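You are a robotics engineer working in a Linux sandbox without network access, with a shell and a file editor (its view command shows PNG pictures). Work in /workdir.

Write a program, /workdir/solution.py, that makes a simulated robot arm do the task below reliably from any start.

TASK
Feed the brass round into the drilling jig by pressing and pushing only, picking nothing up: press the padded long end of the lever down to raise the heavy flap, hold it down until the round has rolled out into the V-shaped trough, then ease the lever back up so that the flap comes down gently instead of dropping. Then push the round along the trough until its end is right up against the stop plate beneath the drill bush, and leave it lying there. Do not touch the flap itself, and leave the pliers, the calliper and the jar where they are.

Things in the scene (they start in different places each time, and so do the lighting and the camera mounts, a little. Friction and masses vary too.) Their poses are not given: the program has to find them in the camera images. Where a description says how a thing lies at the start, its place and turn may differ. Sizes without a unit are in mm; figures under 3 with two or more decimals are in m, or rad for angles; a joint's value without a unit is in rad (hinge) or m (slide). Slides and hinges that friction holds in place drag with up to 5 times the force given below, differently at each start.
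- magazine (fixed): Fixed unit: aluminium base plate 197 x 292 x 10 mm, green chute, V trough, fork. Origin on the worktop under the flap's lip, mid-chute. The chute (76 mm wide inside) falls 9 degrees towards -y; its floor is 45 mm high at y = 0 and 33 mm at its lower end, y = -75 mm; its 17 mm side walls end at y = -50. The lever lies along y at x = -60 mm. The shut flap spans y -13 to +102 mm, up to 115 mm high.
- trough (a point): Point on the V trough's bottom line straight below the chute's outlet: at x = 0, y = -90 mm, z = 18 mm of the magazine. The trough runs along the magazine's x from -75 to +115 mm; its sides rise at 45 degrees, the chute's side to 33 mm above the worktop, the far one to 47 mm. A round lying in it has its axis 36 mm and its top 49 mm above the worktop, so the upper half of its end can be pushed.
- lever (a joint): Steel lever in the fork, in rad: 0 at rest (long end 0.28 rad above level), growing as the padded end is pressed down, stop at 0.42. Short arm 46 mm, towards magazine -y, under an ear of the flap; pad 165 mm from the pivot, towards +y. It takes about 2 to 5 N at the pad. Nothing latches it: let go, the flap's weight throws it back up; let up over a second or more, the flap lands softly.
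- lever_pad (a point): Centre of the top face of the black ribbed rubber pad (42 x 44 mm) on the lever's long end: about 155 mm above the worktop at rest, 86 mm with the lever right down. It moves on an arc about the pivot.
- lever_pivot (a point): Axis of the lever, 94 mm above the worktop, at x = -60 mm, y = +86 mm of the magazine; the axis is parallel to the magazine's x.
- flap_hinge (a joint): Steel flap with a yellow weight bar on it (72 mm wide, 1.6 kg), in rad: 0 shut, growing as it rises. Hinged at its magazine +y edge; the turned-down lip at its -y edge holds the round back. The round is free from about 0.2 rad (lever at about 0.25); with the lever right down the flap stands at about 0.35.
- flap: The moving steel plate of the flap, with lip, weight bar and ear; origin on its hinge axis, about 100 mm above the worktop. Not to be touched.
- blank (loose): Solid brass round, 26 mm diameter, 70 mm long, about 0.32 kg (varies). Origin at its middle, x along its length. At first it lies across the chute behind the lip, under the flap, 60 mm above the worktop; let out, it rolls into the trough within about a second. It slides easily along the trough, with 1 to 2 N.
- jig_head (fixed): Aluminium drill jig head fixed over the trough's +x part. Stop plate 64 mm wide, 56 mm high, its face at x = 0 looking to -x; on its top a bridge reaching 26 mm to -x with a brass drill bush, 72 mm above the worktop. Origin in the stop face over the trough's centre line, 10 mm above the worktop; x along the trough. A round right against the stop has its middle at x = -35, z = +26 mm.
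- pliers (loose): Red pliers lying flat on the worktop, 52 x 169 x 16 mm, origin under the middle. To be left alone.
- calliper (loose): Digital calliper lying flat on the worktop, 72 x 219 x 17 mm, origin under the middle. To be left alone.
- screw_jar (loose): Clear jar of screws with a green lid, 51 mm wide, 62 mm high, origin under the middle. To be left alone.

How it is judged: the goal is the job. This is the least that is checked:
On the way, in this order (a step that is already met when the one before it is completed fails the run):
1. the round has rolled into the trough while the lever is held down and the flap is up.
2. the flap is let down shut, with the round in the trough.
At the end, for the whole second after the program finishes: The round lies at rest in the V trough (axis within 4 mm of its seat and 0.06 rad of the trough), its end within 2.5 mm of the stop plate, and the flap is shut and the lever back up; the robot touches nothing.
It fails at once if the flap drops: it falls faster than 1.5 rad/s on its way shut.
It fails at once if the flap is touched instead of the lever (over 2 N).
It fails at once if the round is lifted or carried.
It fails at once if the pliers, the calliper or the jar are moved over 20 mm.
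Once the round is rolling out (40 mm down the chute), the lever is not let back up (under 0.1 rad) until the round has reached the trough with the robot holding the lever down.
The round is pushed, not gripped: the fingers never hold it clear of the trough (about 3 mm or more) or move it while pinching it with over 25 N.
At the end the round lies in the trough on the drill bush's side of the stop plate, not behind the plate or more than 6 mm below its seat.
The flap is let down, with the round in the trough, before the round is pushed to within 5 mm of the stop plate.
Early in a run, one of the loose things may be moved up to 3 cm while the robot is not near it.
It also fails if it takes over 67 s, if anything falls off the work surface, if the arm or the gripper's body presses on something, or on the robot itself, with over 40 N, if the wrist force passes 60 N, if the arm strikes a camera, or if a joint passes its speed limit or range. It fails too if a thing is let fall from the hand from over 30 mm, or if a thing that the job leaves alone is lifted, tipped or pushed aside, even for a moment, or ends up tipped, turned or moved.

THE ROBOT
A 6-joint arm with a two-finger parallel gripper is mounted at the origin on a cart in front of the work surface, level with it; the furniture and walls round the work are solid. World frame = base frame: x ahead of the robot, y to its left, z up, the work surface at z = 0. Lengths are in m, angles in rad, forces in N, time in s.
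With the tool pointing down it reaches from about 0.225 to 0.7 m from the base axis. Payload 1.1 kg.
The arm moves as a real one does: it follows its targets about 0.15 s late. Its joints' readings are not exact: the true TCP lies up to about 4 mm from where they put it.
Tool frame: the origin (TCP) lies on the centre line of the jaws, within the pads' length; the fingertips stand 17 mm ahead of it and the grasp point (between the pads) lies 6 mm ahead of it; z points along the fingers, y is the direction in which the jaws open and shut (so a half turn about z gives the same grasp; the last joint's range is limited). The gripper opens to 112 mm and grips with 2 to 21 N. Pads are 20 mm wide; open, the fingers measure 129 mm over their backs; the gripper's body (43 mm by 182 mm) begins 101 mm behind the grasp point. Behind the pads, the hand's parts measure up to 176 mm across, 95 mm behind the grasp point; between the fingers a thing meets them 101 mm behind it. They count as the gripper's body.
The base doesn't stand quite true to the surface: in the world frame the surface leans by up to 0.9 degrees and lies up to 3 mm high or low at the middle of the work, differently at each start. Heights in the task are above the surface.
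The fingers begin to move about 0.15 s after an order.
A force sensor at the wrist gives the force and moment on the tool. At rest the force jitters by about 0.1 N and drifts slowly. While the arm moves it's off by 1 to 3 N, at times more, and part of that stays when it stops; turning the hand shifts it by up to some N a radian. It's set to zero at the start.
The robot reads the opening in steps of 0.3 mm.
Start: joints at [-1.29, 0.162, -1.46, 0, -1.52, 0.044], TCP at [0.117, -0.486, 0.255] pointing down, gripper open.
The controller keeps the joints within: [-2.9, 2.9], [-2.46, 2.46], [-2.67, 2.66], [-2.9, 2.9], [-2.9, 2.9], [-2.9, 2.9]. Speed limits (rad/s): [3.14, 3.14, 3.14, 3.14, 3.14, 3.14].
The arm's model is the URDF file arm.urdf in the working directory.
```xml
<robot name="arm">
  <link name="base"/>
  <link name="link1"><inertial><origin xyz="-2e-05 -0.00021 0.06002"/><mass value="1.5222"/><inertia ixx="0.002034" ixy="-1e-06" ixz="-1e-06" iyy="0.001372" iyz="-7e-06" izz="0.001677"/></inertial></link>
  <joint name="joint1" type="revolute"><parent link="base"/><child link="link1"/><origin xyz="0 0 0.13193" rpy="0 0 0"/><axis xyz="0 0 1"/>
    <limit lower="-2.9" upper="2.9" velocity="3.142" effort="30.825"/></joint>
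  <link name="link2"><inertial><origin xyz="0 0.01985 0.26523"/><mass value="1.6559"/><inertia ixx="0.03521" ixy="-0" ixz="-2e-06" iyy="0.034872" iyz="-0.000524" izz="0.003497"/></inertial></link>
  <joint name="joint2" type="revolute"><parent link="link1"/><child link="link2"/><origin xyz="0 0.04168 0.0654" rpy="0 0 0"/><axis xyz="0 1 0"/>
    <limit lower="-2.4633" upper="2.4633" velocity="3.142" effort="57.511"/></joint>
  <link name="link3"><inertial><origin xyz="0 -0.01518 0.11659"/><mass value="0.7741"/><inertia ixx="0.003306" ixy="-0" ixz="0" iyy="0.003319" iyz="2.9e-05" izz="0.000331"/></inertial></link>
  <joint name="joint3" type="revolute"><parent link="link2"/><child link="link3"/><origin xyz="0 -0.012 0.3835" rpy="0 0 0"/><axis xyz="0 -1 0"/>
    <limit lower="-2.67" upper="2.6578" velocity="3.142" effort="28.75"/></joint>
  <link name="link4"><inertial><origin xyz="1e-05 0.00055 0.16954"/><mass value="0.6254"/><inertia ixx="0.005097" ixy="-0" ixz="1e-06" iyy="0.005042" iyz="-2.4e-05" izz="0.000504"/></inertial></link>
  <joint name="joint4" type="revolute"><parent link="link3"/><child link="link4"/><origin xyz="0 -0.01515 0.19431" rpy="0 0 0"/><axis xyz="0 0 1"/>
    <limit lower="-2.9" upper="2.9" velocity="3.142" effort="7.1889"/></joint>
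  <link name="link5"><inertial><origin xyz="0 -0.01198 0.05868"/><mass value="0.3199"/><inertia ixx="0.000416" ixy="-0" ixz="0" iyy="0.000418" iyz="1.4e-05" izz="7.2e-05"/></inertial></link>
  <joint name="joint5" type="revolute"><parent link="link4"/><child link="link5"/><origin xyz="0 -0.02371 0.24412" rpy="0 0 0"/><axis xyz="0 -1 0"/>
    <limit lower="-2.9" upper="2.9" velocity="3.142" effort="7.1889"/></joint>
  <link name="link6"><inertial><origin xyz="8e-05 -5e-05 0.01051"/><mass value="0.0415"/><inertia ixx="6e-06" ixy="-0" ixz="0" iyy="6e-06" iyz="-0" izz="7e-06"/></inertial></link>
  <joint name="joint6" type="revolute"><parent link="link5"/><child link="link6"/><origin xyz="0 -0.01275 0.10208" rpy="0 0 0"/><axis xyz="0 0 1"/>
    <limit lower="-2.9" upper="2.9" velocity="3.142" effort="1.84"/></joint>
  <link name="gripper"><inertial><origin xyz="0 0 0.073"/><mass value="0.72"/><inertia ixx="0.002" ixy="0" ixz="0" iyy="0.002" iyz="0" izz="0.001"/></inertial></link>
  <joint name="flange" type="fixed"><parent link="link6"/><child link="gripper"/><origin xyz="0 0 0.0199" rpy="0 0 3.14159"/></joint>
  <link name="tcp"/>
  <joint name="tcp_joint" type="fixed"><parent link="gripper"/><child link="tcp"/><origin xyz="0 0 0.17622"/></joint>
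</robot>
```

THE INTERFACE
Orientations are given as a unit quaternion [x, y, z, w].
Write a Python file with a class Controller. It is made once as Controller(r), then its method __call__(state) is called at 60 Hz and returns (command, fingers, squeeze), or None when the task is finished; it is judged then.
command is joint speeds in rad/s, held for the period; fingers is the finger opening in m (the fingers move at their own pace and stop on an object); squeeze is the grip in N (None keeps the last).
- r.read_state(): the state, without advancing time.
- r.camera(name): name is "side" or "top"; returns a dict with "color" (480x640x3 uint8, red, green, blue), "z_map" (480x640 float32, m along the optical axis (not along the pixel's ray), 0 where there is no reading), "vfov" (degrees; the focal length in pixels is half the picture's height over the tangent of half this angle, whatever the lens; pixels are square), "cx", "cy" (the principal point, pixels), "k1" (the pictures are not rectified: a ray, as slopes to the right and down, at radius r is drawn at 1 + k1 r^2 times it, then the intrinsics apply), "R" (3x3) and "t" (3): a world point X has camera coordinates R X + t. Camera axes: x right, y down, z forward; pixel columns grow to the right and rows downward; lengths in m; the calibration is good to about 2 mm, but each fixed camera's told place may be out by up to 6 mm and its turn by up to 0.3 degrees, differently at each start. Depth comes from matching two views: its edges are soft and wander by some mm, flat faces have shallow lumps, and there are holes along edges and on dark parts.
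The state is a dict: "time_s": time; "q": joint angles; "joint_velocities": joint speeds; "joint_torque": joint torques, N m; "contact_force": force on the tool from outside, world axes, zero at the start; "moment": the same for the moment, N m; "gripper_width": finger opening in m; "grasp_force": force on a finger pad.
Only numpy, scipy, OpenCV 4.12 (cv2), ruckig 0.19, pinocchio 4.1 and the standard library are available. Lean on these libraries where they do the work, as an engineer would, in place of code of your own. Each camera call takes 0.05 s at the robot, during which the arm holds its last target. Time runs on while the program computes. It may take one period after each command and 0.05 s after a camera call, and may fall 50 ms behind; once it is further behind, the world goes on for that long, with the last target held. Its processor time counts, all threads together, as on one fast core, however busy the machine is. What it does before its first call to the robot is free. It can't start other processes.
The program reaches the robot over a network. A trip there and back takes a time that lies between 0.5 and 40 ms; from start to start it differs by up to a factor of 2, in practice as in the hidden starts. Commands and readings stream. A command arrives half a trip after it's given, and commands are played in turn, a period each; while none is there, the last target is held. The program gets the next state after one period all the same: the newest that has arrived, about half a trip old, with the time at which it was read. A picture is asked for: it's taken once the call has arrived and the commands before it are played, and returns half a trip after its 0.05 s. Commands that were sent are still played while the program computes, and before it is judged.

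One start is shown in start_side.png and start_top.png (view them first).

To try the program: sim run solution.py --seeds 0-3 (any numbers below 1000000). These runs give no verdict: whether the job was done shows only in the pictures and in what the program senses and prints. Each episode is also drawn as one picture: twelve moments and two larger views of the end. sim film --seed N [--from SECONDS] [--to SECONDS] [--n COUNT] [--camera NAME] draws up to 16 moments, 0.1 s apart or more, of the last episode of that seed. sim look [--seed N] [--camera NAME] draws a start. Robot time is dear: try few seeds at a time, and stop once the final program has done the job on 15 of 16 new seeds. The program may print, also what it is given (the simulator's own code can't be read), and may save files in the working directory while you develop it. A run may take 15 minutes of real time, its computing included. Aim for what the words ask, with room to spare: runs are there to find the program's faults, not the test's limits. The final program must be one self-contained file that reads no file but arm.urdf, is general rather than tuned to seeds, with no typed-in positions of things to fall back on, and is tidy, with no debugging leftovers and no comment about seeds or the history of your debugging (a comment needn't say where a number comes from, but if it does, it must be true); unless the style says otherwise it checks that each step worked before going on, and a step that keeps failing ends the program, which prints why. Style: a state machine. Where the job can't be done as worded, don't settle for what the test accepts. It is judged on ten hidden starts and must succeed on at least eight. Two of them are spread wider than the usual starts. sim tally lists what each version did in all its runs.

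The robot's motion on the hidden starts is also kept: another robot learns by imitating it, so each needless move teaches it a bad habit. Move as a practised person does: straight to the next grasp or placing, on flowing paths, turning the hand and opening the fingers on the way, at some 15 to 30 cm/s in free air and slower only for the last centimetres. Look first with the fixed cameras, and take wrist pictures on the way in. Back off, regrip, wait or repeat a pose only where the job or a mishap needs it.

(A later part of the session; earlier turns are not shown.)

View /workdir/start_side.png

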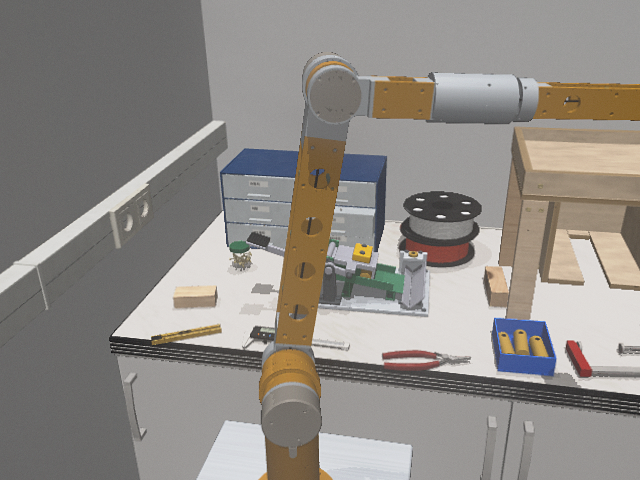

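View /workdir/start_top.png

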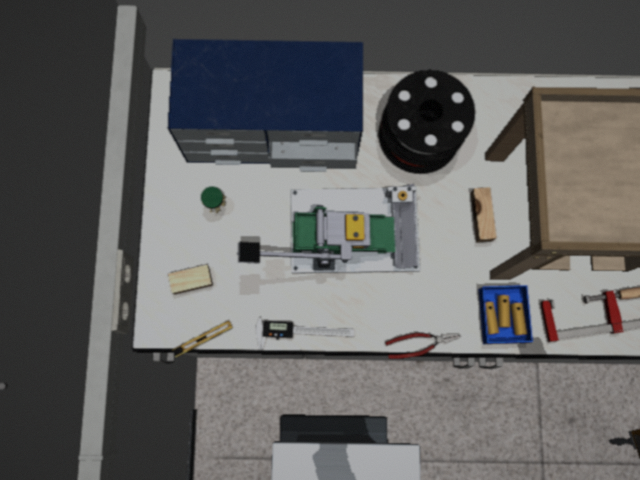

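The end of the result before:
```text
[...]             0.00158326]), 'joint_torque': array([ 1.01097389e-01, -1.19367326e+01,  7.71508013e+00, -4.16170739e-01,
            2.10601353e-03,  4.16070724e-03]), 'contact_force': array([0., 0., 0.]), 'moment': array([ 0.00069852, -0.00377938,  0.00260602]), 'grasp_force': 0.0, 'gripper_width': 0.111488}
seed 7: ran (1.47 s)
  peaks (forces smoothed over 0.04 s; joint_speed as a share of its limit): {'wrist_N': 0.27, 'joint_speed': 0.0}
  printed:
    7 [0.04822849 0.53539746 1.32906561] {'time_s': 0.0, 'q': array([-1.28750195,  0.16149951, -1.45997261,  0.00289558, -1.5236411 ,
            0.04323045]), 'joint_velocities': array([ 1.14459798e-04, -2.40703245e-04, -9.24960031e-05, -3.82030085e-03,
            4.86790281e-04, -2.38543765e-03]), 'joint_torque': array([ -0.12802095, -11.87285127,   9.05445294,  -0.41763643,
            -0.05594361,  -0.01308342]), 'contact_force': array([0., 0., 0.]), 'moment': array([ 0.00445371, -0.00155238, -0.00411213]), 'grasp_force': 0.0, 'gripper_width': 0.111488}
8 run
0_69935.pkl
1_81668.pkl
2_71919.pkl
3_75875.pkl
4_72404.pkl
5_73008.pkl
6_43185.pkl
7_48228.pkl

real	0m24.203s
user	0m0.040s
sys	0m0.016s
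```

```bash
cd /workdir; cat > v.py <<'E'
import numpy as np, pickle, cv2, glob
np.set_printoptions(precision=4,suppress=True,linewidth=160)
def load(k): return pickle.load(open(glob.glob('data/%d_*.pkl'%k)[0],'rb'))
def rays(c):
    f=240/np.tan(np.radians(c['vfov'])/2)
    u,v=np.meshgrid(np.arange(640),np.arange(480))
    x=(u-c['cx'])/f;y=(v-c['cy'])/f
    a,b=x.copy(),y.copy()
    for _ in range(6):
        s=1+c['k1']*(a*a+b*b);a=x/s;b=y/s
    return np.dstack([a,b,np.ones_like(a)])
def cloud(c):
    return (rays(c)*c['z_map'][...,None]-c['t'])@c['R']
def proj(c,X):
    f=240/np.tan(np.radians(c['vfov'])/2)
    p=X@c['R'].T+c['t'];a=p[...,:2]/p[...,2:];a=a*(1+c['k1']*(a*a).sum(-1,keepdims=True))
    return a*f+[c['cx'],c['cy']]
E
cat > a.py <<'E'
from v import *
d=load(3)
for n in('top','side'):
    c=d[n];print({k:c[k] for k in c if k not in('color','z_map')}, -c['R'].T@c['t'])
c=d['top'];P=cloud(c)
rows=[]
for k in (3,1):
    c=load(k)['top'];P=cloud(c)
    h=cv2.applyColorMap(np.clip((P[...,2]+.01)/.17*255,0,255).astype(np.uint8),cv2.COLORMAP_TURBO);h[c['z_map']==0]=0
    rows.append(np.hstack([cv2.resize(i[160:300,210:450],None,fx=4,fy=4,interpolation=m) for i,m in((c['color'][...,::-1],cv2.INTER_CUBIC),(h,0))]))
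cv2.imwrite('pics/a.png',np.vstack(rows))
c=d['top'];P=cloud(c)
h=cv2.applyColorMap(np.clip((P[...,2]+.01)/.5*255,0,255).astype(np.uint8),cv2.COLORMAP_TURBO);h[c['z_map']==0]=0
cv2.imwrite('pics/b.png',h)
for uv in[(560,170),(540,240),(540,100),(430,100),(250,120),(355,120),(120,200),(355,226),(249,251),(402,196),(505,315),(485,210)]: print(uv,P[uv[1],uv[0]])
rows=[]
for k in (3,1,2):
    c=load(k)['side'];P=cloud(c)
    h=cv2.applyColorMap(np.clip((P[...,2]+.01)/.17*255,0,255).astype(np.uint8),cv2.COLORMAP_TURBO);h[c['z_map']==0]=0
    rows.append(np.hstack([cv2.resize(i[220:330,230:480],None,fx=4,fy=4,interpolation=m) for i,m in((c['color'][...,::-1],cv2.INTER_CUBIC),(h,0))]))
cv2.imwrite('pics/c.png',np.vstack(rows))
E
python3 a.py
```

View /workdir/pics/a.png

View /workdir/pics/c.png

```text
{'vfov': 41.325189790182684, 'cx': 312.9835403806232, 'cy': 251.55454265937823, 'k1': -0.005152506945168177, 'R': array([[ 0.0026, -1.    , -0.006 ],
       [-0.984 , -0.0015, -0.178 ],
       [ 0.178 ,  0.0064, -0.984 ]]), 't': array([0.0759, 0.5596, 1.3316])} [0.3134 0.0682 1.4104]
{'vfov': 42.31372235357748, 'cx': 330.6201000518087, 'cy': 249.78847011791328, 'k1': 0.06640165000631137, 'R': array([[ 0.1711, -0.9849, -0.0279],
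       [-0.4459, -0.0521, -0.8936],
       [ 0.8786,  0.1654, -0.4481]]), 't': array([-0.0411,  0.3402,  0.9021])} [-0.6338 -0.1719  0.707 ]
(560, 170) [ 0.6604 -0.366   0.3149]
(540, 240) [ 0.533  -0.3229  0.3138]
(540, 100) [ 0.7814 -0.3283  0.3423]
(430, 100) [ 0.8981 -0.1827  0.0755]
(250, 120) [0.7969 0.2022 0.2097]
(355, 120) [ 0.7966 -0.0069  0.2106]
(120, 200) [0.6194 0.4372 0.2581]
(355, 226) [ 0.6245 -0.0169  0.0137]
(249, 251) [0.3134 0.0682 1.4104]
(402, 196) [ 0.6987 -0.1262 -0.0028]
(505, 315) [ 0.4244 -0.3387  0.0291]
(485, 210) [ 0.6559 -0.3038  0.0373]
```

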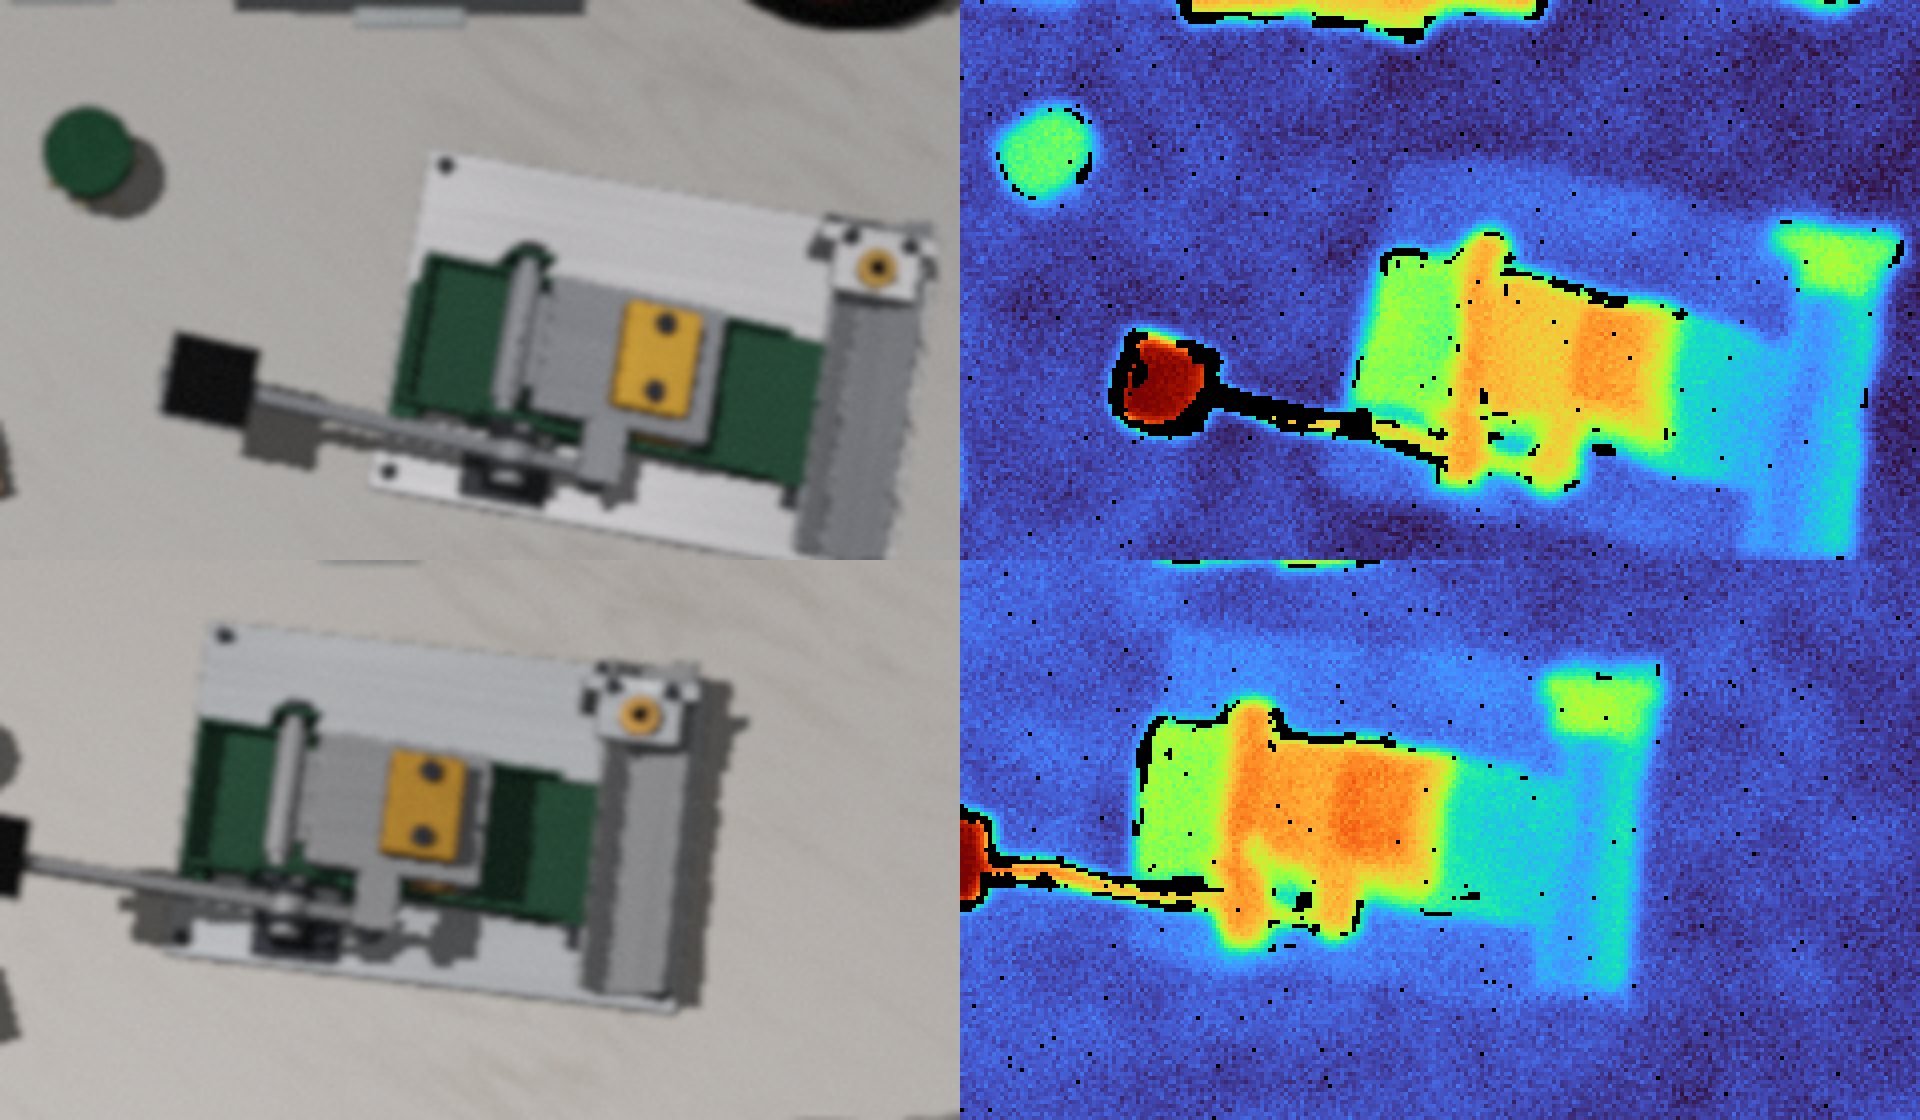

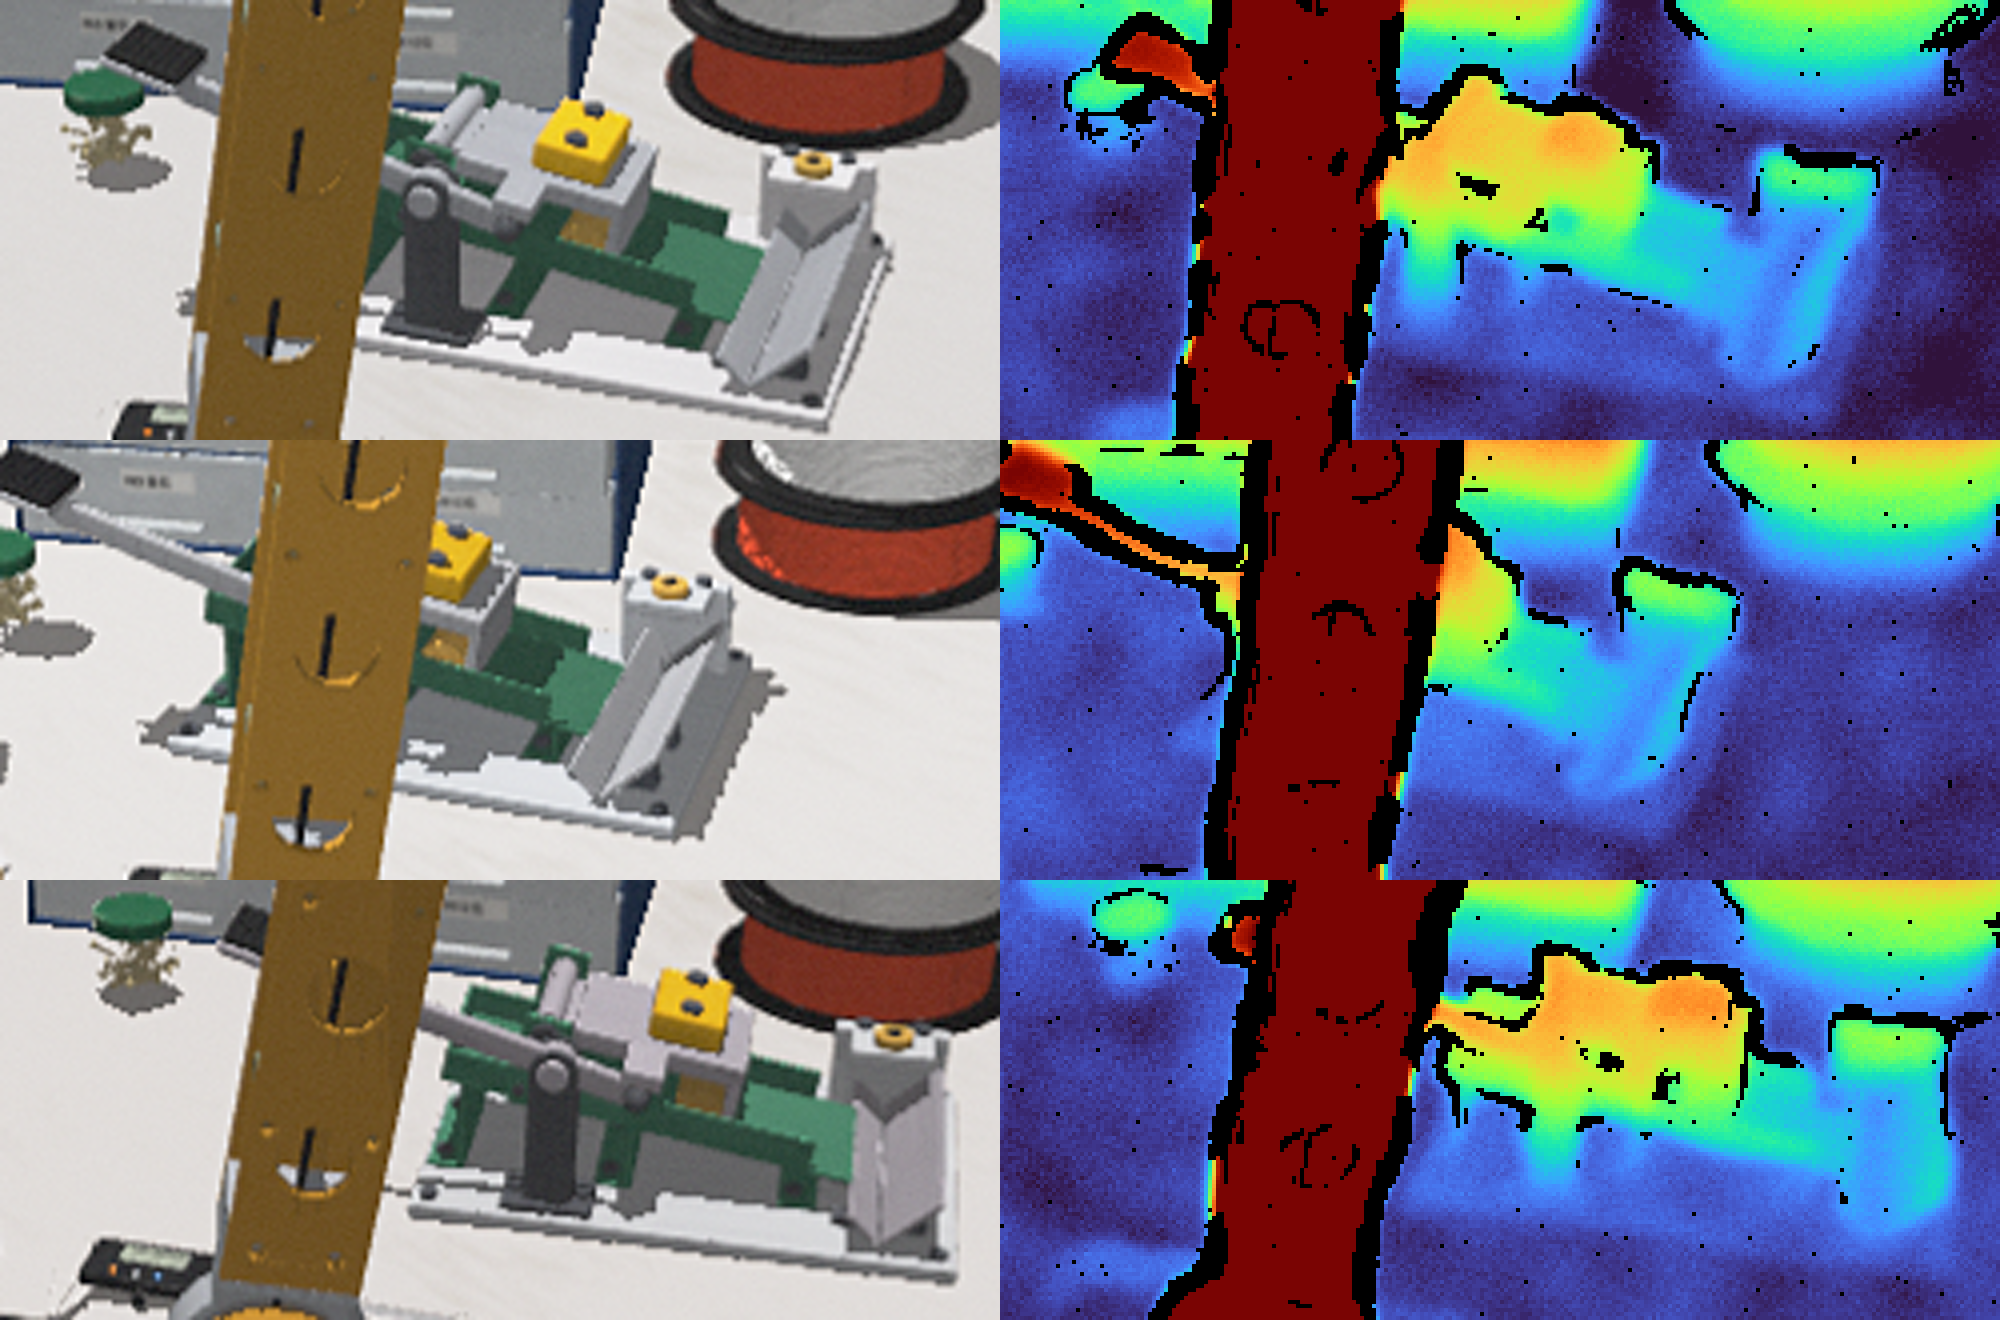

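```bash
cd /workdir; cat > a.py <<'E'
from v import *
def plane(P,ok):
    Q=P[ok&(abs(P[...,2])<.025)&(P[...,0]>.4)&(P[...,0]<.8)&(abs(P[...,1])<.35)]
    A=np.c_[Q[:,:2]-[.6,0],np.ones(len(Q))];w=np.array([0,0,np.median(Q[:,2])])
    for t in(.012,.008,.005,.004,.004):
        m=abs(A@w-Q[:,2])<t;w=np.linalg.lstsq(A[m],Q[m,2],rcond=None)[0]
    return w
ims=[]
for k in range(8):
  d=load(k);print('---',k)
  for n in('top','top2','side'):
    c=d[n];P=cloud(c);ok=c['z_map']>0;w=plane(P,ok)
    H=P[...,2]-(P[...,0]-.6)*w[0]-P[...,1]*w[1]-w[2]
    hsv=cv2.cvtColor(c['color'],cv2.COLOR_RGB2HSV);R=rays(c)@c['R'];C=-c['R'].T@c['t']
    def hit(m,h):
        r=R[m].mean(0);nn=np.array([-w[0],-w[1],1]);return C+r*(h+w[2]-.6*w[0]-nn@C)/(nn@r)
    y=(hsv[...,0]>10)&(hsv[...,0]<32)&(hsv[...,1]>110)&(hsv[...,2]>60)
    print(n,'plane',w)
    N,L,S,_=cv2.connectedComponentsWithStats(y.astype(np.uint8))
    out={}
    for i in range(1,N):
        m=L==i
        if (m&ok).sum()<8: continue
        p=np.median(P[m&ok],0);h=np.median(H[m&ok])
        if .45<p[0]<.8 and abs(p[1])<.25 and .055<h<.13:
            nm='bar' if h>.09 else 'bush';out[nm]=hit(m,.114 if h>.09 else .072)
            print('  ',nm,S[i,4],p,round(h,4),out[nm],np.median(hsv[m],0))
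    if n=='side':continue
    N,L,S,_=cv2.connectedComponentsWithStats((hsv[...,2]<55).astype(np.uint8))
    for i in range(1,N):
        m=L==i
        if (m&ok).sum()<8 or not 200<S[i,4]<800: continue
        p=np.median(P[m&ok],0);h=np.median(H[m&ok])
        if .13<h<.18 and .4<p[0]<.72: out['pad']=hit(m,.155);print('   pad',S[i,4],(m&ok).sum(),p,round(h,4),out['pad'],np.median(hsv[m],0))
    if len(out)==3:print('   dist',[round(np.linalg.norm((out[a]-out[b])[:2]),4) for a,b in(('pad','bar'),('pad','bush'),('bar','bush'))])
  ims.append(cv2.resize(d['top']['color'][140:320,190:460,::-1],None,fx=2,fy=2))
cv2.imwrite('pics/a.png',np.vstack([np.hstack(ims[i:i+2]) for i in(0,2,4,6)]))
E
python3 a.py
```

View /workdir/pics/a.png

```text
--- 0
top plane [-0.0103  0.0019 -0.003 ]
   bush 61 [ 0.6406 -0.0562  0.0649] 0.0684 [ 0.6405 -0.0559  0.0685] [ 16. 153. 138.]
   bar 489 [0.5583 0.0434 0.1088] 0.1111 [0.5573 0.0428 0.1115] [ 22. 178. 196.]
   pad 273 225 [ 0.5201 -0.5639  0.1762] 0.1795 [ 0.5277 -0.5737  0.1517] [16. 76. 49.]
   pad 420 400 [0.4646 0.2515 0.1468] 0.1479 [0.4636 0.2502 0.1539] [30. 17. 17.]
   dist [np.float64(0.2276), np.float64(0.3536), np.float64(0.1291)]
top2 plane [-0.0119  0.003  -0.0033]
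   bush 60 [ 0.6421 -0.0563  0.0622] 0.0662 [ 0.6407 -0.0559  0.0681] [ 17.  153.  137.5]
   bar 489 [0.5582 0.0434 0.1095] 0.112 [0.5573 0.0428 0.1114] [ 22. 179. 196.]
   pad 274 208 [ 0.5223 -0.5651  0.1731] 0.1772 [ 0.5279 -0.5743  0.1509] [16. 76. 49.]
   pad 420 357 [0.4629 0.2524 0.148 ] 0.1489 [0.4636 0.2501 0.1541] [30. 17. 17.]
   dist [np.float64(0.2275), np.float64(0.3535), np.float64(0.1292)]
side plane [-0.0148  0.0004 -0.0034]
   bush 41 [ 0.6506 -0.0669  0.061 ] 0.0651 [ 0.6397 -0.0688  0.068 ] [ 18. 160. 160.]
   bush 79 [0.5362 0.0165 0.0648] 0.0672 [0.5294 0.016  0.0697] [ 18. 154. 120.]
--- 1
top plane [0.0106 0.0126 0.0049]
   bush 59 [ 0.6517 -0.0637  0.0758] 0.071 [ 0.6515 -0.0632  0.0767] [ 18. 151. 165.]
   bar 464 [0.5962 0.0576 0.1153] 0.1095 [0.5949 0.057  0.1196] [ 19. 185. 164.]
   bush 9 [0.5586 0.0531 0.0825] 0.0773 [0.5597 0.0527 0.0772] [ 17. 145.  75.]
   pad 375 261 [0.5656 0.2771 0.1592] 0.1511 [0.5687 0.2823 0.1632] [90. 17. 15.]
   dist [np.float64(0.2268), np.float64(0.2298), np.float64(0.0355)]
top2 plane [0.0074 0.0119 0.0048]
   bush 59 [ 0.651  -0.0636  0.0758] 0.0715 [ 0.6516 -0.0632  0.0764] [ 18. 150. 165.]
   bar 464 [0.5959 0.0574 0.1161] 0.1106 [0.5948 0.057  0.1194] [ 19. 185. 164.]
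   bush 10 [0.5582 0.0521 0.0836] 0.0785 [0.5595 0.0521 0.0771] [ 18.5 144.   75.5]
   pad 374 283 [0.5682 0.2797 0.1578] 0.1501 [0.5687 0.2822 0.1629] [90. 18. 15.]
   dist [np.float64(0.2268), np.float64(0.2303), np.float64(0.0356)]
side plane [0.0102 0.0142 0.0006]
   bush 42 [ 0.6527 -0.0546  0.0675] 0.0671 [ 0.647  -0.057   0.0723] [ 20.  155.  207.5]
   bush 66 [0.5666 0.0563 0.069 ] 0.068 [0.5595 0.0559 0.073 ] [ 19.  151.  137.5]
--- 2
top plane [ 0.014  -0.001  -0.0038]
   bush 48 [ 0.6337 -0.196   0.0666] 0.0697 [ 0.6333 -0.1957  0.0688] [ 18.  144.5 137.5]
   bar 460 [ 0.5684 -0.0852  0.1081] 0.1122 [ 0.5679 -0.0863  0.1098] [ 20. 183. 169.]
   pad 401 345 [0.5017 0.1328 0.1462] 0.1516 [0.5005 0.1312 0.1497] [120.  20.  20.]
   dist [np.float64(0.2277), np.float64(0.3529), np.float64(0.1275)]
top2 plane [ 0.0169 -0.0007 -0.0038]
   bush 48 [ 0.6332 -0.1955  0.0669] 0.07 [ 0.6333 -0.1957  0.0689] [ 18.  143.  137.5]
   bar 460 [ 0.5683 -0.0853  0.1087] 0.1131 [ 0.5679 -0.0863  0.1097] [ 20. 183. 169.]
   pad 401 338 [0.5027 0.1294 0.1463] 0.1518 [0.5005 0.1312 0.1494] [120.  21.  20.]
   dist [np.float64(0.2277), np.float64(0.3529), np.float64(0.1275)]
side plane [ 0.0158 -0.0034  0.0015]
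   bar 305 [ 0.5472 -0.0845  0.1086] 0.1077 [ 0.5425 -0.0851  0.1149] [ 22. 211. 222.]
   bush 45 [ 0.6324 -0.1926  0.0684] 0.0657 [ 0.6234 -0.1924  0.0745] [ 19. 156. 168.]
   bush 76 [ 0.5371 -0.0947  0.068 ] 0.0672 [ 0.5287 -0.0951  0.0727] [ 19.  143.  101.5]
--- 3
top plane [-0.0017  0.0077  0.0008]
   bush 51 [ 0.6095 -0.1707  0.0741] 0.0748 [ 0.6104 -0.1719  0.0714] [ 19. 146. 149.]
   bar 497 [ 0.5536 -0.0499  0.1083] 0.1078 [ 0.5524 -0.0488  0.1145] [ 20. 181. 188.]
   pad 398 273 [0.5332 0.1807 0.1552] 0.153 [0.5328 0.1775 0.1573] [100.  15.  18.]
   dist [np.float64(0.2272), np.float64(0.3579), np.float64(0.136)]
top2 plane [-0.003   0.0074  0.0011]
   bush 50 [ 0.6098 -0.1722  0.0711] 0.0713 [ 0.6102 -0.1719  0.0718] [ 19.  145.5 149. ]
   bar 497 [ 0.5528 -0.0494  0.1091] 0.1083 [ 0.5524 -0.0488  0.1148] [ 20. 181. 187.]
   pad 398 237 [0.5297 0.1744 0.1524] 0.1499 [0.5327 0.1775 0.1576] [105.  15.  18.]
   dist [np.float64(0.2271), np.float64(0.3578), np.float64(0.136)]
side plane [ 0.0018  0.0133 -0.0024]
   bar 333 [ 0.5307 -0.0469  0.1007] 0.1038 [ 0.5207 -0.0486  0.1108] [ 23. 211. 231.]
   bush 47 [ 0.6039 -0.1693  0.0567] 0.0614 [ 0.5929 -0.1692  0.0673] [ 20. 150. 183.]
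   bush 74 [ 0.5147 -0.0522  0.0601] 0.0633 [ 0.5028 -0.0534  0.0687] [ 20. 145. 124.]
--- 4
top plane [-0.0008  0.0155 -0.0079]
   bush 44 [0.6503 0.0146 0.0618] 0.0694 [0.6502 0.0144 0.0643] [ 26.  131.5 154.5]
   bar 430 [0.5984 0.1296 0.1053] 0.1112 [0.5976 0.1286 0.1081] [ 30. 165. 178.]
   bush 18 [0.564  0.1211 0.0598] 0.0658 [0.5623 0.1211 0.066 ] [ 20. 139.  86.]
   pad 387 253 [0.5592 0.349  0.1485] 0.1511 [0.556  0.3518 0.1526] [135.  15.  20.]
   dist [np.float64(0.227), np.float64(0.2307), np.float64(0.036)]
top2 plane [ 0.0003  0.0147 -0.0081]
   bush 44 [0.6501 0.0145 0.0628] 0.0706 [0.6502 0.0144 0.0641] [ 25.5 132.5 155. ]
   bar 429 [0.5978 0.1295 0.1052] 0.1114 [0.5976 0.1286 0.1078] [ 30. 165. 178.]
   bush 18 [0.5645 0.1229 0.0564] 0.0627 [0.5627 0.1219 0.0657] [ 18.5 140.5  87. ]
   pad 389 272 [0.5579 0.3525 0.1451] 0.1481 [0.5561 0.3519 0.1521] [135.  15.  20.]
   dist [np.float64(0.2271), np.float64(0.2302), np.float64(0.0355)]
side plane [0.0005 0.0175 0.0037]
   bush 40 [0.6447 0.0159 0.0705] 0.0666 [0.6381 0.0139 0.0759] [ 20.  160.5 181.5]
--- 5
top plane [-0.0135 -0.0043 -0.0013]
   bush 52 [ 0.6229 -0.1907  0.0694] 0.0703 [ 0.6231 -0.1902  0.0712] [ 21.  142.  163.5]
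   bar 455 [ 0.568  -0.0689  0.1103] 0.1109 [ 0.5674 -0.0687  0.1134] [ 24. 175. 181.]
   pad 389 336 [0.5453 0.1598 0.1506] 0.1519 [0.5439 0.1569 0.1538] [120.  20.  19.]
   dist [np.float64(0.2268), np.float64(0.356), np.float64(0.1336)]
top2 plane [-0.0121 -0.0043 -0.0011]
   bush 52 [ 0.6227 -0.1901  0.0716] 0.0721 [ 0.623  -0.1902  0.0715] [ 21.  141.  162.5]
   bar 457 [ 0.5668 -0.0682  0.1086] 0.109 [ 0.5675 -0.0687  0.1136] [ 24. 175. 180.]
   pad 391 264 [0.5493 0.1553 0.1481] 0.1492 [0.5438 0.1568 0.1539] [120.  22.  19.]
   dist [np.float64(0.2268), np.float64(0.3559), np.float64(0.1335)]
side plane [-0.0052  0.0005 -0.0013]
   bar 309 [ 0.5616 -0.0711  0.1055] 0.1066 [ 0.5527 -0.0722  0.1129] [ 22. 193. 216.]
   bush 63 [ 0.5395 -0.0785  0.0666] 0.0676 [ 0.534  -0.0787  0.071 ] [ 19. 130. 122.]
--- 6
top plane [-0.0078  0.0008  0.0113]
   bush 31 [ 0.6579 -0.0784  0.0799] 0.0691 [ 0.6584 -0.0777  0.0828] [ 22. 120. 142.]
   bar 403 [0.5806 0.0374 0.1231] 0.1116 [0.5807 0.0362 0.1255] [ 26. 153. 153.]
   pad 360 339 [0.5332 0.258  0.1604] 0.1484 [0.5322 0.2568 0.1671] [130.  12.  38.]
   dist [np.float64(0.2258), np.float64(0.3574), np.float64(0.1378)]
top2 plane [-0.0081  0.0015  0.0113]
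   bush 33 [ 0.658  -0.0775  0.08  ] 0.0692 [ 0.6583 -0.0779  0.0828] [ 22. 120. 140.]
   bar 405 [0.5812 0.0373 0.1232] 0.1117 [0.5807 0.0361 0.1256] [ 26. 153. 154.]
   pad 361 325 [0.5324 0.2584 0.1612] 0.1489 [0.5322 0.2567 0.1673] [120.  12.  38.]
   dist [np.float64(0.2258), np.float64(0.3576), np.float64(0.1379)]
side plane [-0.0046  0.0003  0.0092]
   bush 40 [ 0.6613 -0.0754  0.0748] 0.0659 [ 0.651  -0.076   0.0809] [ 20.  152.  163.5]
   bush 70 [0.5545 0.0287 0.0739] 0.0645 [0.5439 0.0271 0.0814] [ 20. 150. 120.]
--- 7
top plane [0.0175 0.0152 0.0038]
   bush 51 [ 0.6556 -0.0192  0.0726] 0.0681 [ 0.6541 -0.0194  0.0765] [ 22. 139. 140.]
   bar 473 [0.5981 0.0978 0.1155] 0.1102 [0.5973 0.0965 0.1192] [ 22. 181. 153.]
   pad 495 392 [0.5571 0.3201 0.156 ] 0.1479 [0.5557 0.3168 0.1628] [90. 18. 15.]
   dist [np.float64(0.2242), np.float64(0.3504), np.float64(0.1291)]
top2 plane [0.0149 0.014  0.0036]
   bush 52 [ 0.6545 -0.0192  0.0736] 0.0695 [ 0.6541 -0.0196  0.0761] [ 22. 138. 141.]
   bar 476 [0.5979 0.0964 0.117 ] 0.112 [0.5974 0.0965 0.1189] [ 22. 181. 153.]
   pad 497 437 [0.5584 0.3196 0.1554] 0.1481 [0.5559 0.3171 0.1623] [90. 18. 15.]
   dist [np.float64(0.2245), np.float64(0.3507), np.float64(0.1292)]
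side plane [0.0106 0.014  0.0034]
   bush 37 [ 0.6564 -0.015   0.0679] 0.0642 [ 0.6412 -0.0167  0.0756] [ 20. 133. 192.]
```

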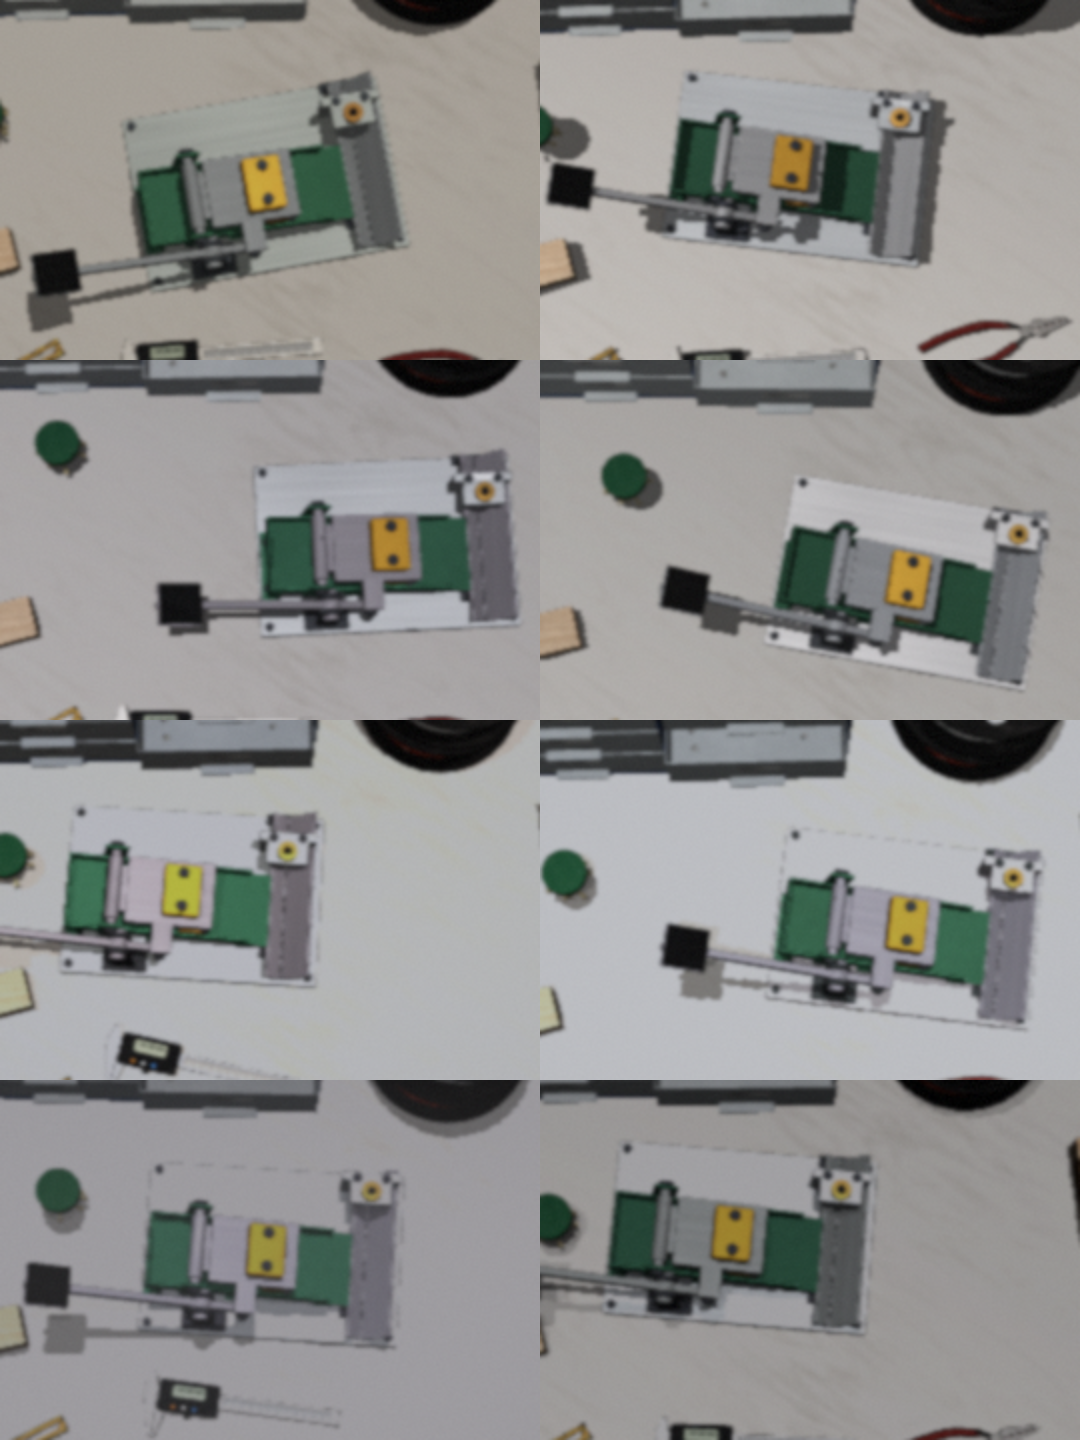

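```bash
cd /workdir; cat > probe.py <<'E'
import numpy as np, pickle, os, cv2, pinocchio as pin
from v import rays, cloud
DT=1/60
def locate(c):
    P=cloud(c);ok=c['z_map']>0
    Q=P[ok&(abs(P[...,2])<.025)&(P[...,0]>.4)&(P[...,0]<.8)&(abs(P[...,1])<.35)][::5]
    A=np.c_[Q[:,:2],np.ones(len(Q))];w=np.array([0,0,np.median(Q[:,2])])
    for t in(.012,.008,.005,.004,.004):
        m=abs(A@w-Q[:,2])<t;w=np.linalg.lstsq(A[m],Q[m,2],rcond=None)[0]
    H=P[...,2]-P[...,0]*w[0]-P[...,1]*w[1]-w[2]
    hsv=cv2.cvtColor(c['color'],cv2.COLOR_RGB2HSV);R=rays(c)@c['R'];C=-c['R'].T@c['t'];nn=np.array([-w[0],-w[1],1])
    out={}
    for mask,kinds in(((hsv[...,0]>10)&(hsv[...,0]<36)&(hsv[...,1]>110)&(hsv[...,2]>60),(('bar',.113,300,700),('bush',.072,25,90))),(hsv[...,2]<55,(('pad',.155,300,700),))):
        N,L,S,_=cv2.connectedComponentsWithStats(mask.astype(np.uint8))
        for i in range(1,N):
            for nm,h,a,b in kinds:
                if a<S[i,4]<b:
                    m=L==i
                    if (m&ok).sum()>8 and abs(np.median(H[m&ok])-h)<.015:
                        r=R[m].mean(0);p=C+r*(h+w[2]-nn@C)/(nn@r)
                        if .4<p[0]<.75 and -.28<p[1]<.42: out[nm]=p
    d=out['pad']-out['bar'];yaw=np.arctan2(d[1],d[0])-np.arctan2(.219,-.06)
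    z=nn/np.linalg.norm(nn);x=np.array([np.cos(yaw),np.sin(yaw),0]);x-=z*(x@z);x/=np.linalg.norm(x)
    Rm=np.c_[x,np.cross(z,x),z]
    return Rm,out['bar']-Rm@[0,.021,.113],out,yaw
class Controller:
    def __init__(s,r):
        s.r=r;s.m=pin.buildModelFromUrdf('arm.urdf');s.d=s.m.createData();s.f=s.m.getFrameId('tcp');s.g=s.run();s.log=[];s.pics=[];s.tag='';s.q=None
    def fk(s,q):
        pin.framesForwardKinematics(s.m,s.d,q);return s.d.oMf[s.f].copy()
    def __call__(s,st):
        s.st=st
        if s.q is None:s.q=st['q'].copy()
        try:p,R=next(s.g)
        except StopIteration:
            pickle.dump(dict(log=s.log,pics=s.pics,mag=s.mag),open('data/p%d.pkl'%int(abs(s.pics[0][2]['t'][0])*1e6),'wb'));print(int(abs(s.pics[0][2]['t'][0])*1e6));return None
        q=s.q.copy()
        for _ in range(2):
            T=s.fk(q);J=pin.computeFrameJacobian(s.m,s.d,q,s.f,pin.LOCAL_WORLD_ALIGNED)
            q+=np.linalg.solve(J,np.r_[p-R[:,2]*.017-T.translation,pin.log3(R@T.rotation.T)])
        v=(q-s.q)/DT;s.q=q;T=s.fk(st['q'])
        s.log.append((s.tag,st,p,T.act(np.array([0,0,.017])),q))
        return v,0.,10.
    def snap(s):
        t=s.r.camera('top');d=s.r.camera('side');s.pics.append((s.tag,s.st,t,d));return t
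    def seg(s,f,T,tag,stop=None):
        s.tag=tag;n=int(T/DT)
        for i in range(1,n+1):
            u=i/n;s.p=f(u*u*(3-2*u));yield s.p,s.R
            if stop and stop():return
    def run(s):
        Rm,o,out,yaw=s.mag=locate(s.snap());W=lambda *a:o+Rm@np.array(a)
        T=s.fk(s.q);p0=T.act(np.array([0,0,.017]));R0=T.rotation.copy()
        y=Rm[:,0]*np.sign(Rm[:,0]@R0[:,1]);z=-Rm[:,2];R1=np.c_[np.cross(y,z),y,z];print(R0,yaw)
        def pad(a):
            e=.28-a;return W(-.06,.086+.165*np.cos(e)-.0157*np.sin(e),.094+.165*np.sin(e)+.0157*np.cos(e))
        bez=lambda a,b,c,d:lambda u:(1-u)**3*a+3*u*(1-u)**2*b+3*u*u*(1-u)*c+u**3*d
        up=Rm[:,2];a=pad(0)+.025*up;b=bez(p0,p0+(a-p0)*.3,a+.08*up,a)
        def f(u):
            s.R=pin.exp3(pin.log3(R1@R0.T)*u)@R0;return b(u)
        yield from s.seg(f,4,'go')
        yield from s.seg(lambda u:a,.5,'above');s.snap()
        yield from s.seg(lambda u:a-.025*u*up,1,'touch')
        yield from s.seg(lambda u:pad(.33*u),1.5,'press')
        F0=s.st['contact_force'][2];ang=[0]
        def f(u):ang[0]=.33+.17*u;return pad(ang[0])
        yield from s.seg(f,3,'stop',lambda:s.st['contact_force'][2]>F0+6)
        yield from s.seg(lambda u:s.p,.7,'hold');s.snap()
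        yield from s.seg(lambda u:pad(ang[0]*(1-u)-.1*u),2.5,'ease')
        e=W(-.065,-.09,.075);b=bez(s.p,s.p+.06*up,e+.17*up,e)
        yield from s.seg(b,2.5,'over')
        yield from s.seg(lambda u:e,.5,'hover');s.snap()
        yield from s.seg(lambda u:W(-.065,-.089,.075-.034*u),1.2,'down')
        yield from s.seg(lambda u:s.p,.4,'in');s.snap()
        yield from s.seg(lambda u:W(-.065+.05*u,-.089,.041),1.5,'push')
        F0=s.st['contact_force']@Rm[:,0]
        yield from s.seg(lambda u:W(-.015+.05*u,-.089,.041),4,'push2',lambda:s.st['contact_force']@Rm[:,0]<F0-6)
        yield from s.seg(lambda u:s.p,.6,'seat');s.snap()
        p=s.p
        yield from s.seg(bez(p,p-.02*Rm[:,0],p-.02*Rm[:,0],p-.02*Rm[:,0]+.07*up),1,'out')
        yield from s.seg(lambda u:s.p,.4,'end');s.snap()
E
sim run probe.py --seeds 0,3,4 || sim run probe.py --seeds 3-4; ls pics data
```

```text
seed 0: stopped at 0.00 s: the program stopped with an error, or used up its computing time (0.0 s)
  peaks (forces smoothed over 0.04 s; joint_speed as a share of its limit): {'wrist_N': 0.0, 'joint_speed': 0.0}
  printed:
    Traceback (most recent call last):
      File "/workdir/probe.py", line 2, in <module>
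        from v import rays, cloud
    ModuleNotFoundError: No module named 'v'
seed 3: stopped at 0.00 s: the program stopped with an error, or used up its computing time (0.0 s)
  peaks (forces smoothed over 0.04 s; joint_speed as a share of its limit): {'wrist_N': 0.0, 'joint_speed': 0.0}
  printed:
    Traceback (most recent call last):
      File "/workdir/probe.py", line 2, in <module>
        from v import rays, cloud
    ModuleNotFoundError: No module named 'v'
seed 4: stopped at 0.00 s: the program stopped with an error, or used up its computing time (0.0 s)
  peaks (forces smoothed over 0.04 s; joint_speed as a share of its limit): {'wrist_N': 0.0, 'joint_speed': 0.0}
  printed:
    Traceback (most recent call last):
      File "/workdir/probe.py", line 2, in <module>
        from v import rays, cloud
    ModuleNotFoundError: No module named 'v'
3 run
data:
0_69935.pkl
1_81668.pkl
2_71919.pkl
3_75875.pkl
4_72404.pkl
5_73008.pkl
6_43185.pkl
7_48228.pkl

pics:
a.png
b.png
c.png
look_1.png
look_2.png
look_3.png
look_4.png
look_5.png
look_6.png
```

```bash
cd /workdir; sed -i 's/^from v import rays, cloud/import sys; sys.path.insert(0,"\/workdir")\nfrom v import rays, cloud/' probe.py; time sim run probe.py --seeds 0,3; ls pics data
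```

```text
seed 0: ran (24.66 s)
  peaks (forces smoothed over 0.04 s; joint_speed as a share of its limit): {'wrist_N': 15.36, 'joint_speed': 0.38}
  printed:
    [[ 0.2367 -0.9716 -0.0004]
     [-0.9715 -0.2367  0.0115]
     [-0.0112 -0.0024 -0.9999]] -0.17999951811024495
    75875
seed 3: ran (23.68 s)
  peaks (forces smoothed over 0.04 s; joint_speed as a share of its limit): {'wrist_N': 16.41, 'joint_speed': 0.34}
  printed:
    [[ 0.2392 -0.971   0.0016]
     [-0.971  -0.2392  0.0045]
     [-0.004  -0.0026 -1.    ]] 0.03394392162245907
    71919
seed 0 drawn, picture: /workdir/pics/film_13_0.png
seed 3 drawn, picture: /workdir/pics/film_13_3.png
2 run
data:
0_69935.pkl
1_81668.pkl
2_71919.pkl
3_75875.pkl
4_72404.pkl
5_73008.pkl
6_43185.pkl
7_48228.pkl
p71919.pkl
p75875.pkl

pics:
a.png
b.png
c.png
film_13_0.png
film_13_3.png
look_1.png
look_2.png
look_3.png
look_4.png
look_5.png
look_6.png

real	1m50.994s
user	0m0.082s
sys	0m0.009s
```

View /workdir/pics/film_13_0.png

```bash
cd /workdir; cat > a.py <<'E'
from v import *
for nm in('75875','71919'):
    D=pickle.load(open('data/p%s.pkl'%nm,'rb'));Rm,o,out,yaw=D['mag'];print({k:(v-o)@Rm*1000 for k,v in out.items()})
    for i,(tag,st,p,a,q) in enumerate(D['log']):
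        if i%(4 if tag in('stop','push2','seat') else 12)==0 and (nm=='75875' or tag in('touch','press','stop','hold','down','push','push2','seat')): print(tag,'%.2f'%st['time_s'],((p-o)@Rm*1000).round(1),((a-o)@Rm*1000).round(1),(st['contact_force']@Rm).round(1),round(st['gripper_width'],4))
    ims=[]
    for tag,st,t,s in D['pics'][1:]:
        a=[x for x in D['log'] if x[1]['time_s']>=st['time_s']][:1] or D['log'][-1:]
        row=[]
        for c,(y,x) in((t,(130,170)),(s,(130,190))):
            im=cv2.resize(c['color'][y:y+210,x:x+300,::-1],None,fx=3,fy=3,interpolation=cv2.INTER_CUBIC)
            u=(proj(c,a[0][3])-[x,y]+.5)*3;cv2.circle(im,tuple(int(v) for v in u),3,(0,0,255),-1);row.append(im)
        ims.append(np.hstack(row))
    cv2.imwrite('pics/%s_a.png'%nm,np.vstack(ims[:3]));cv2.imwrite('pics/%s_b.png'%nm,np.vstack(ims[3:]))
E
python3 a.py
```

View /workdir/pics/75875_a.png

View /workdir/pics/75875_b.png

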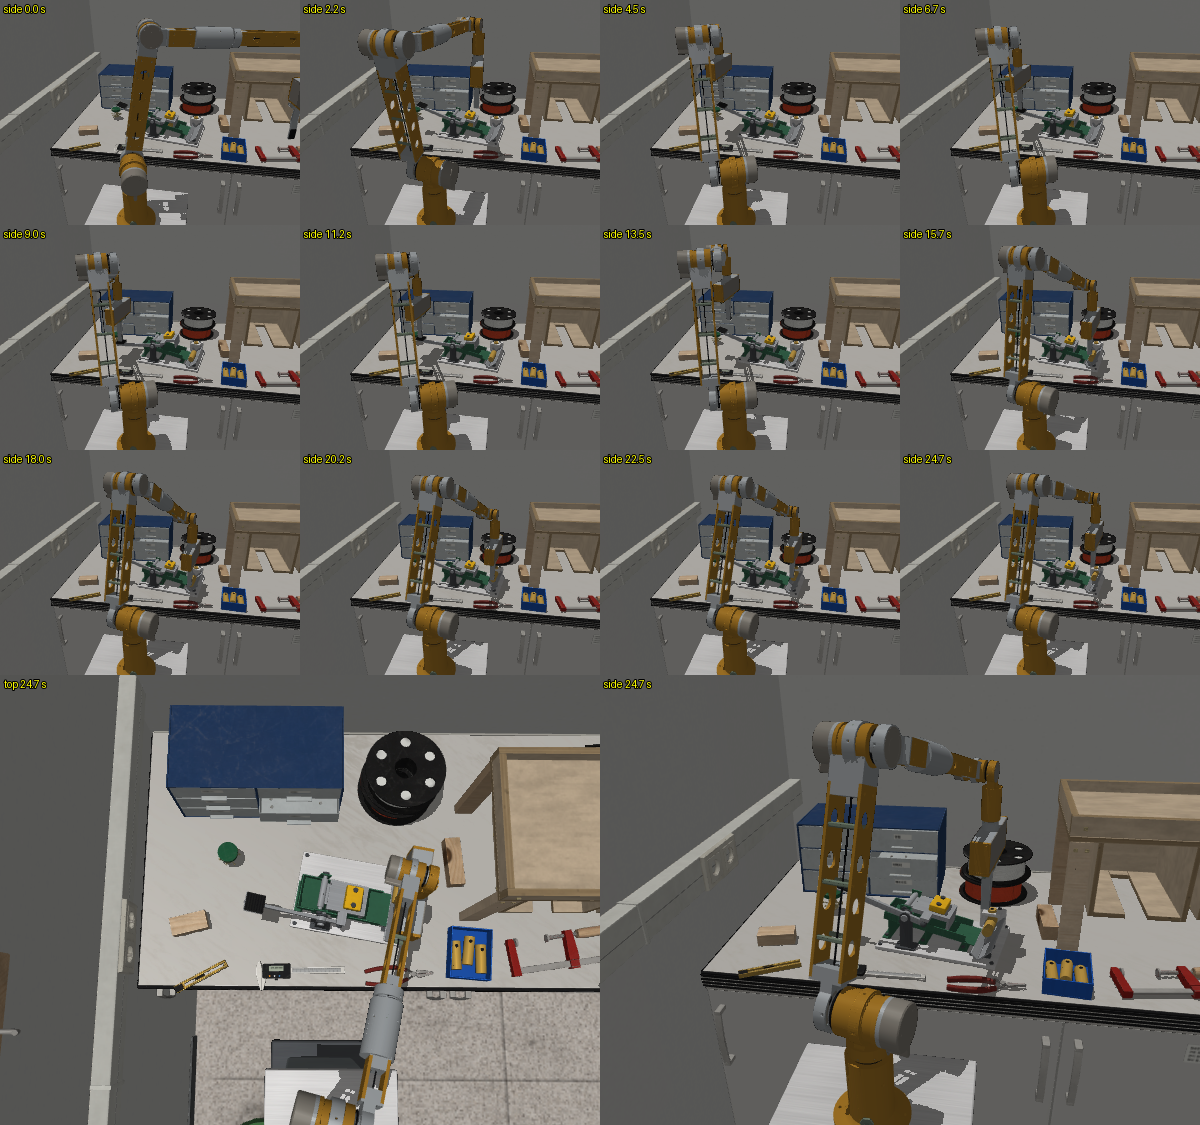

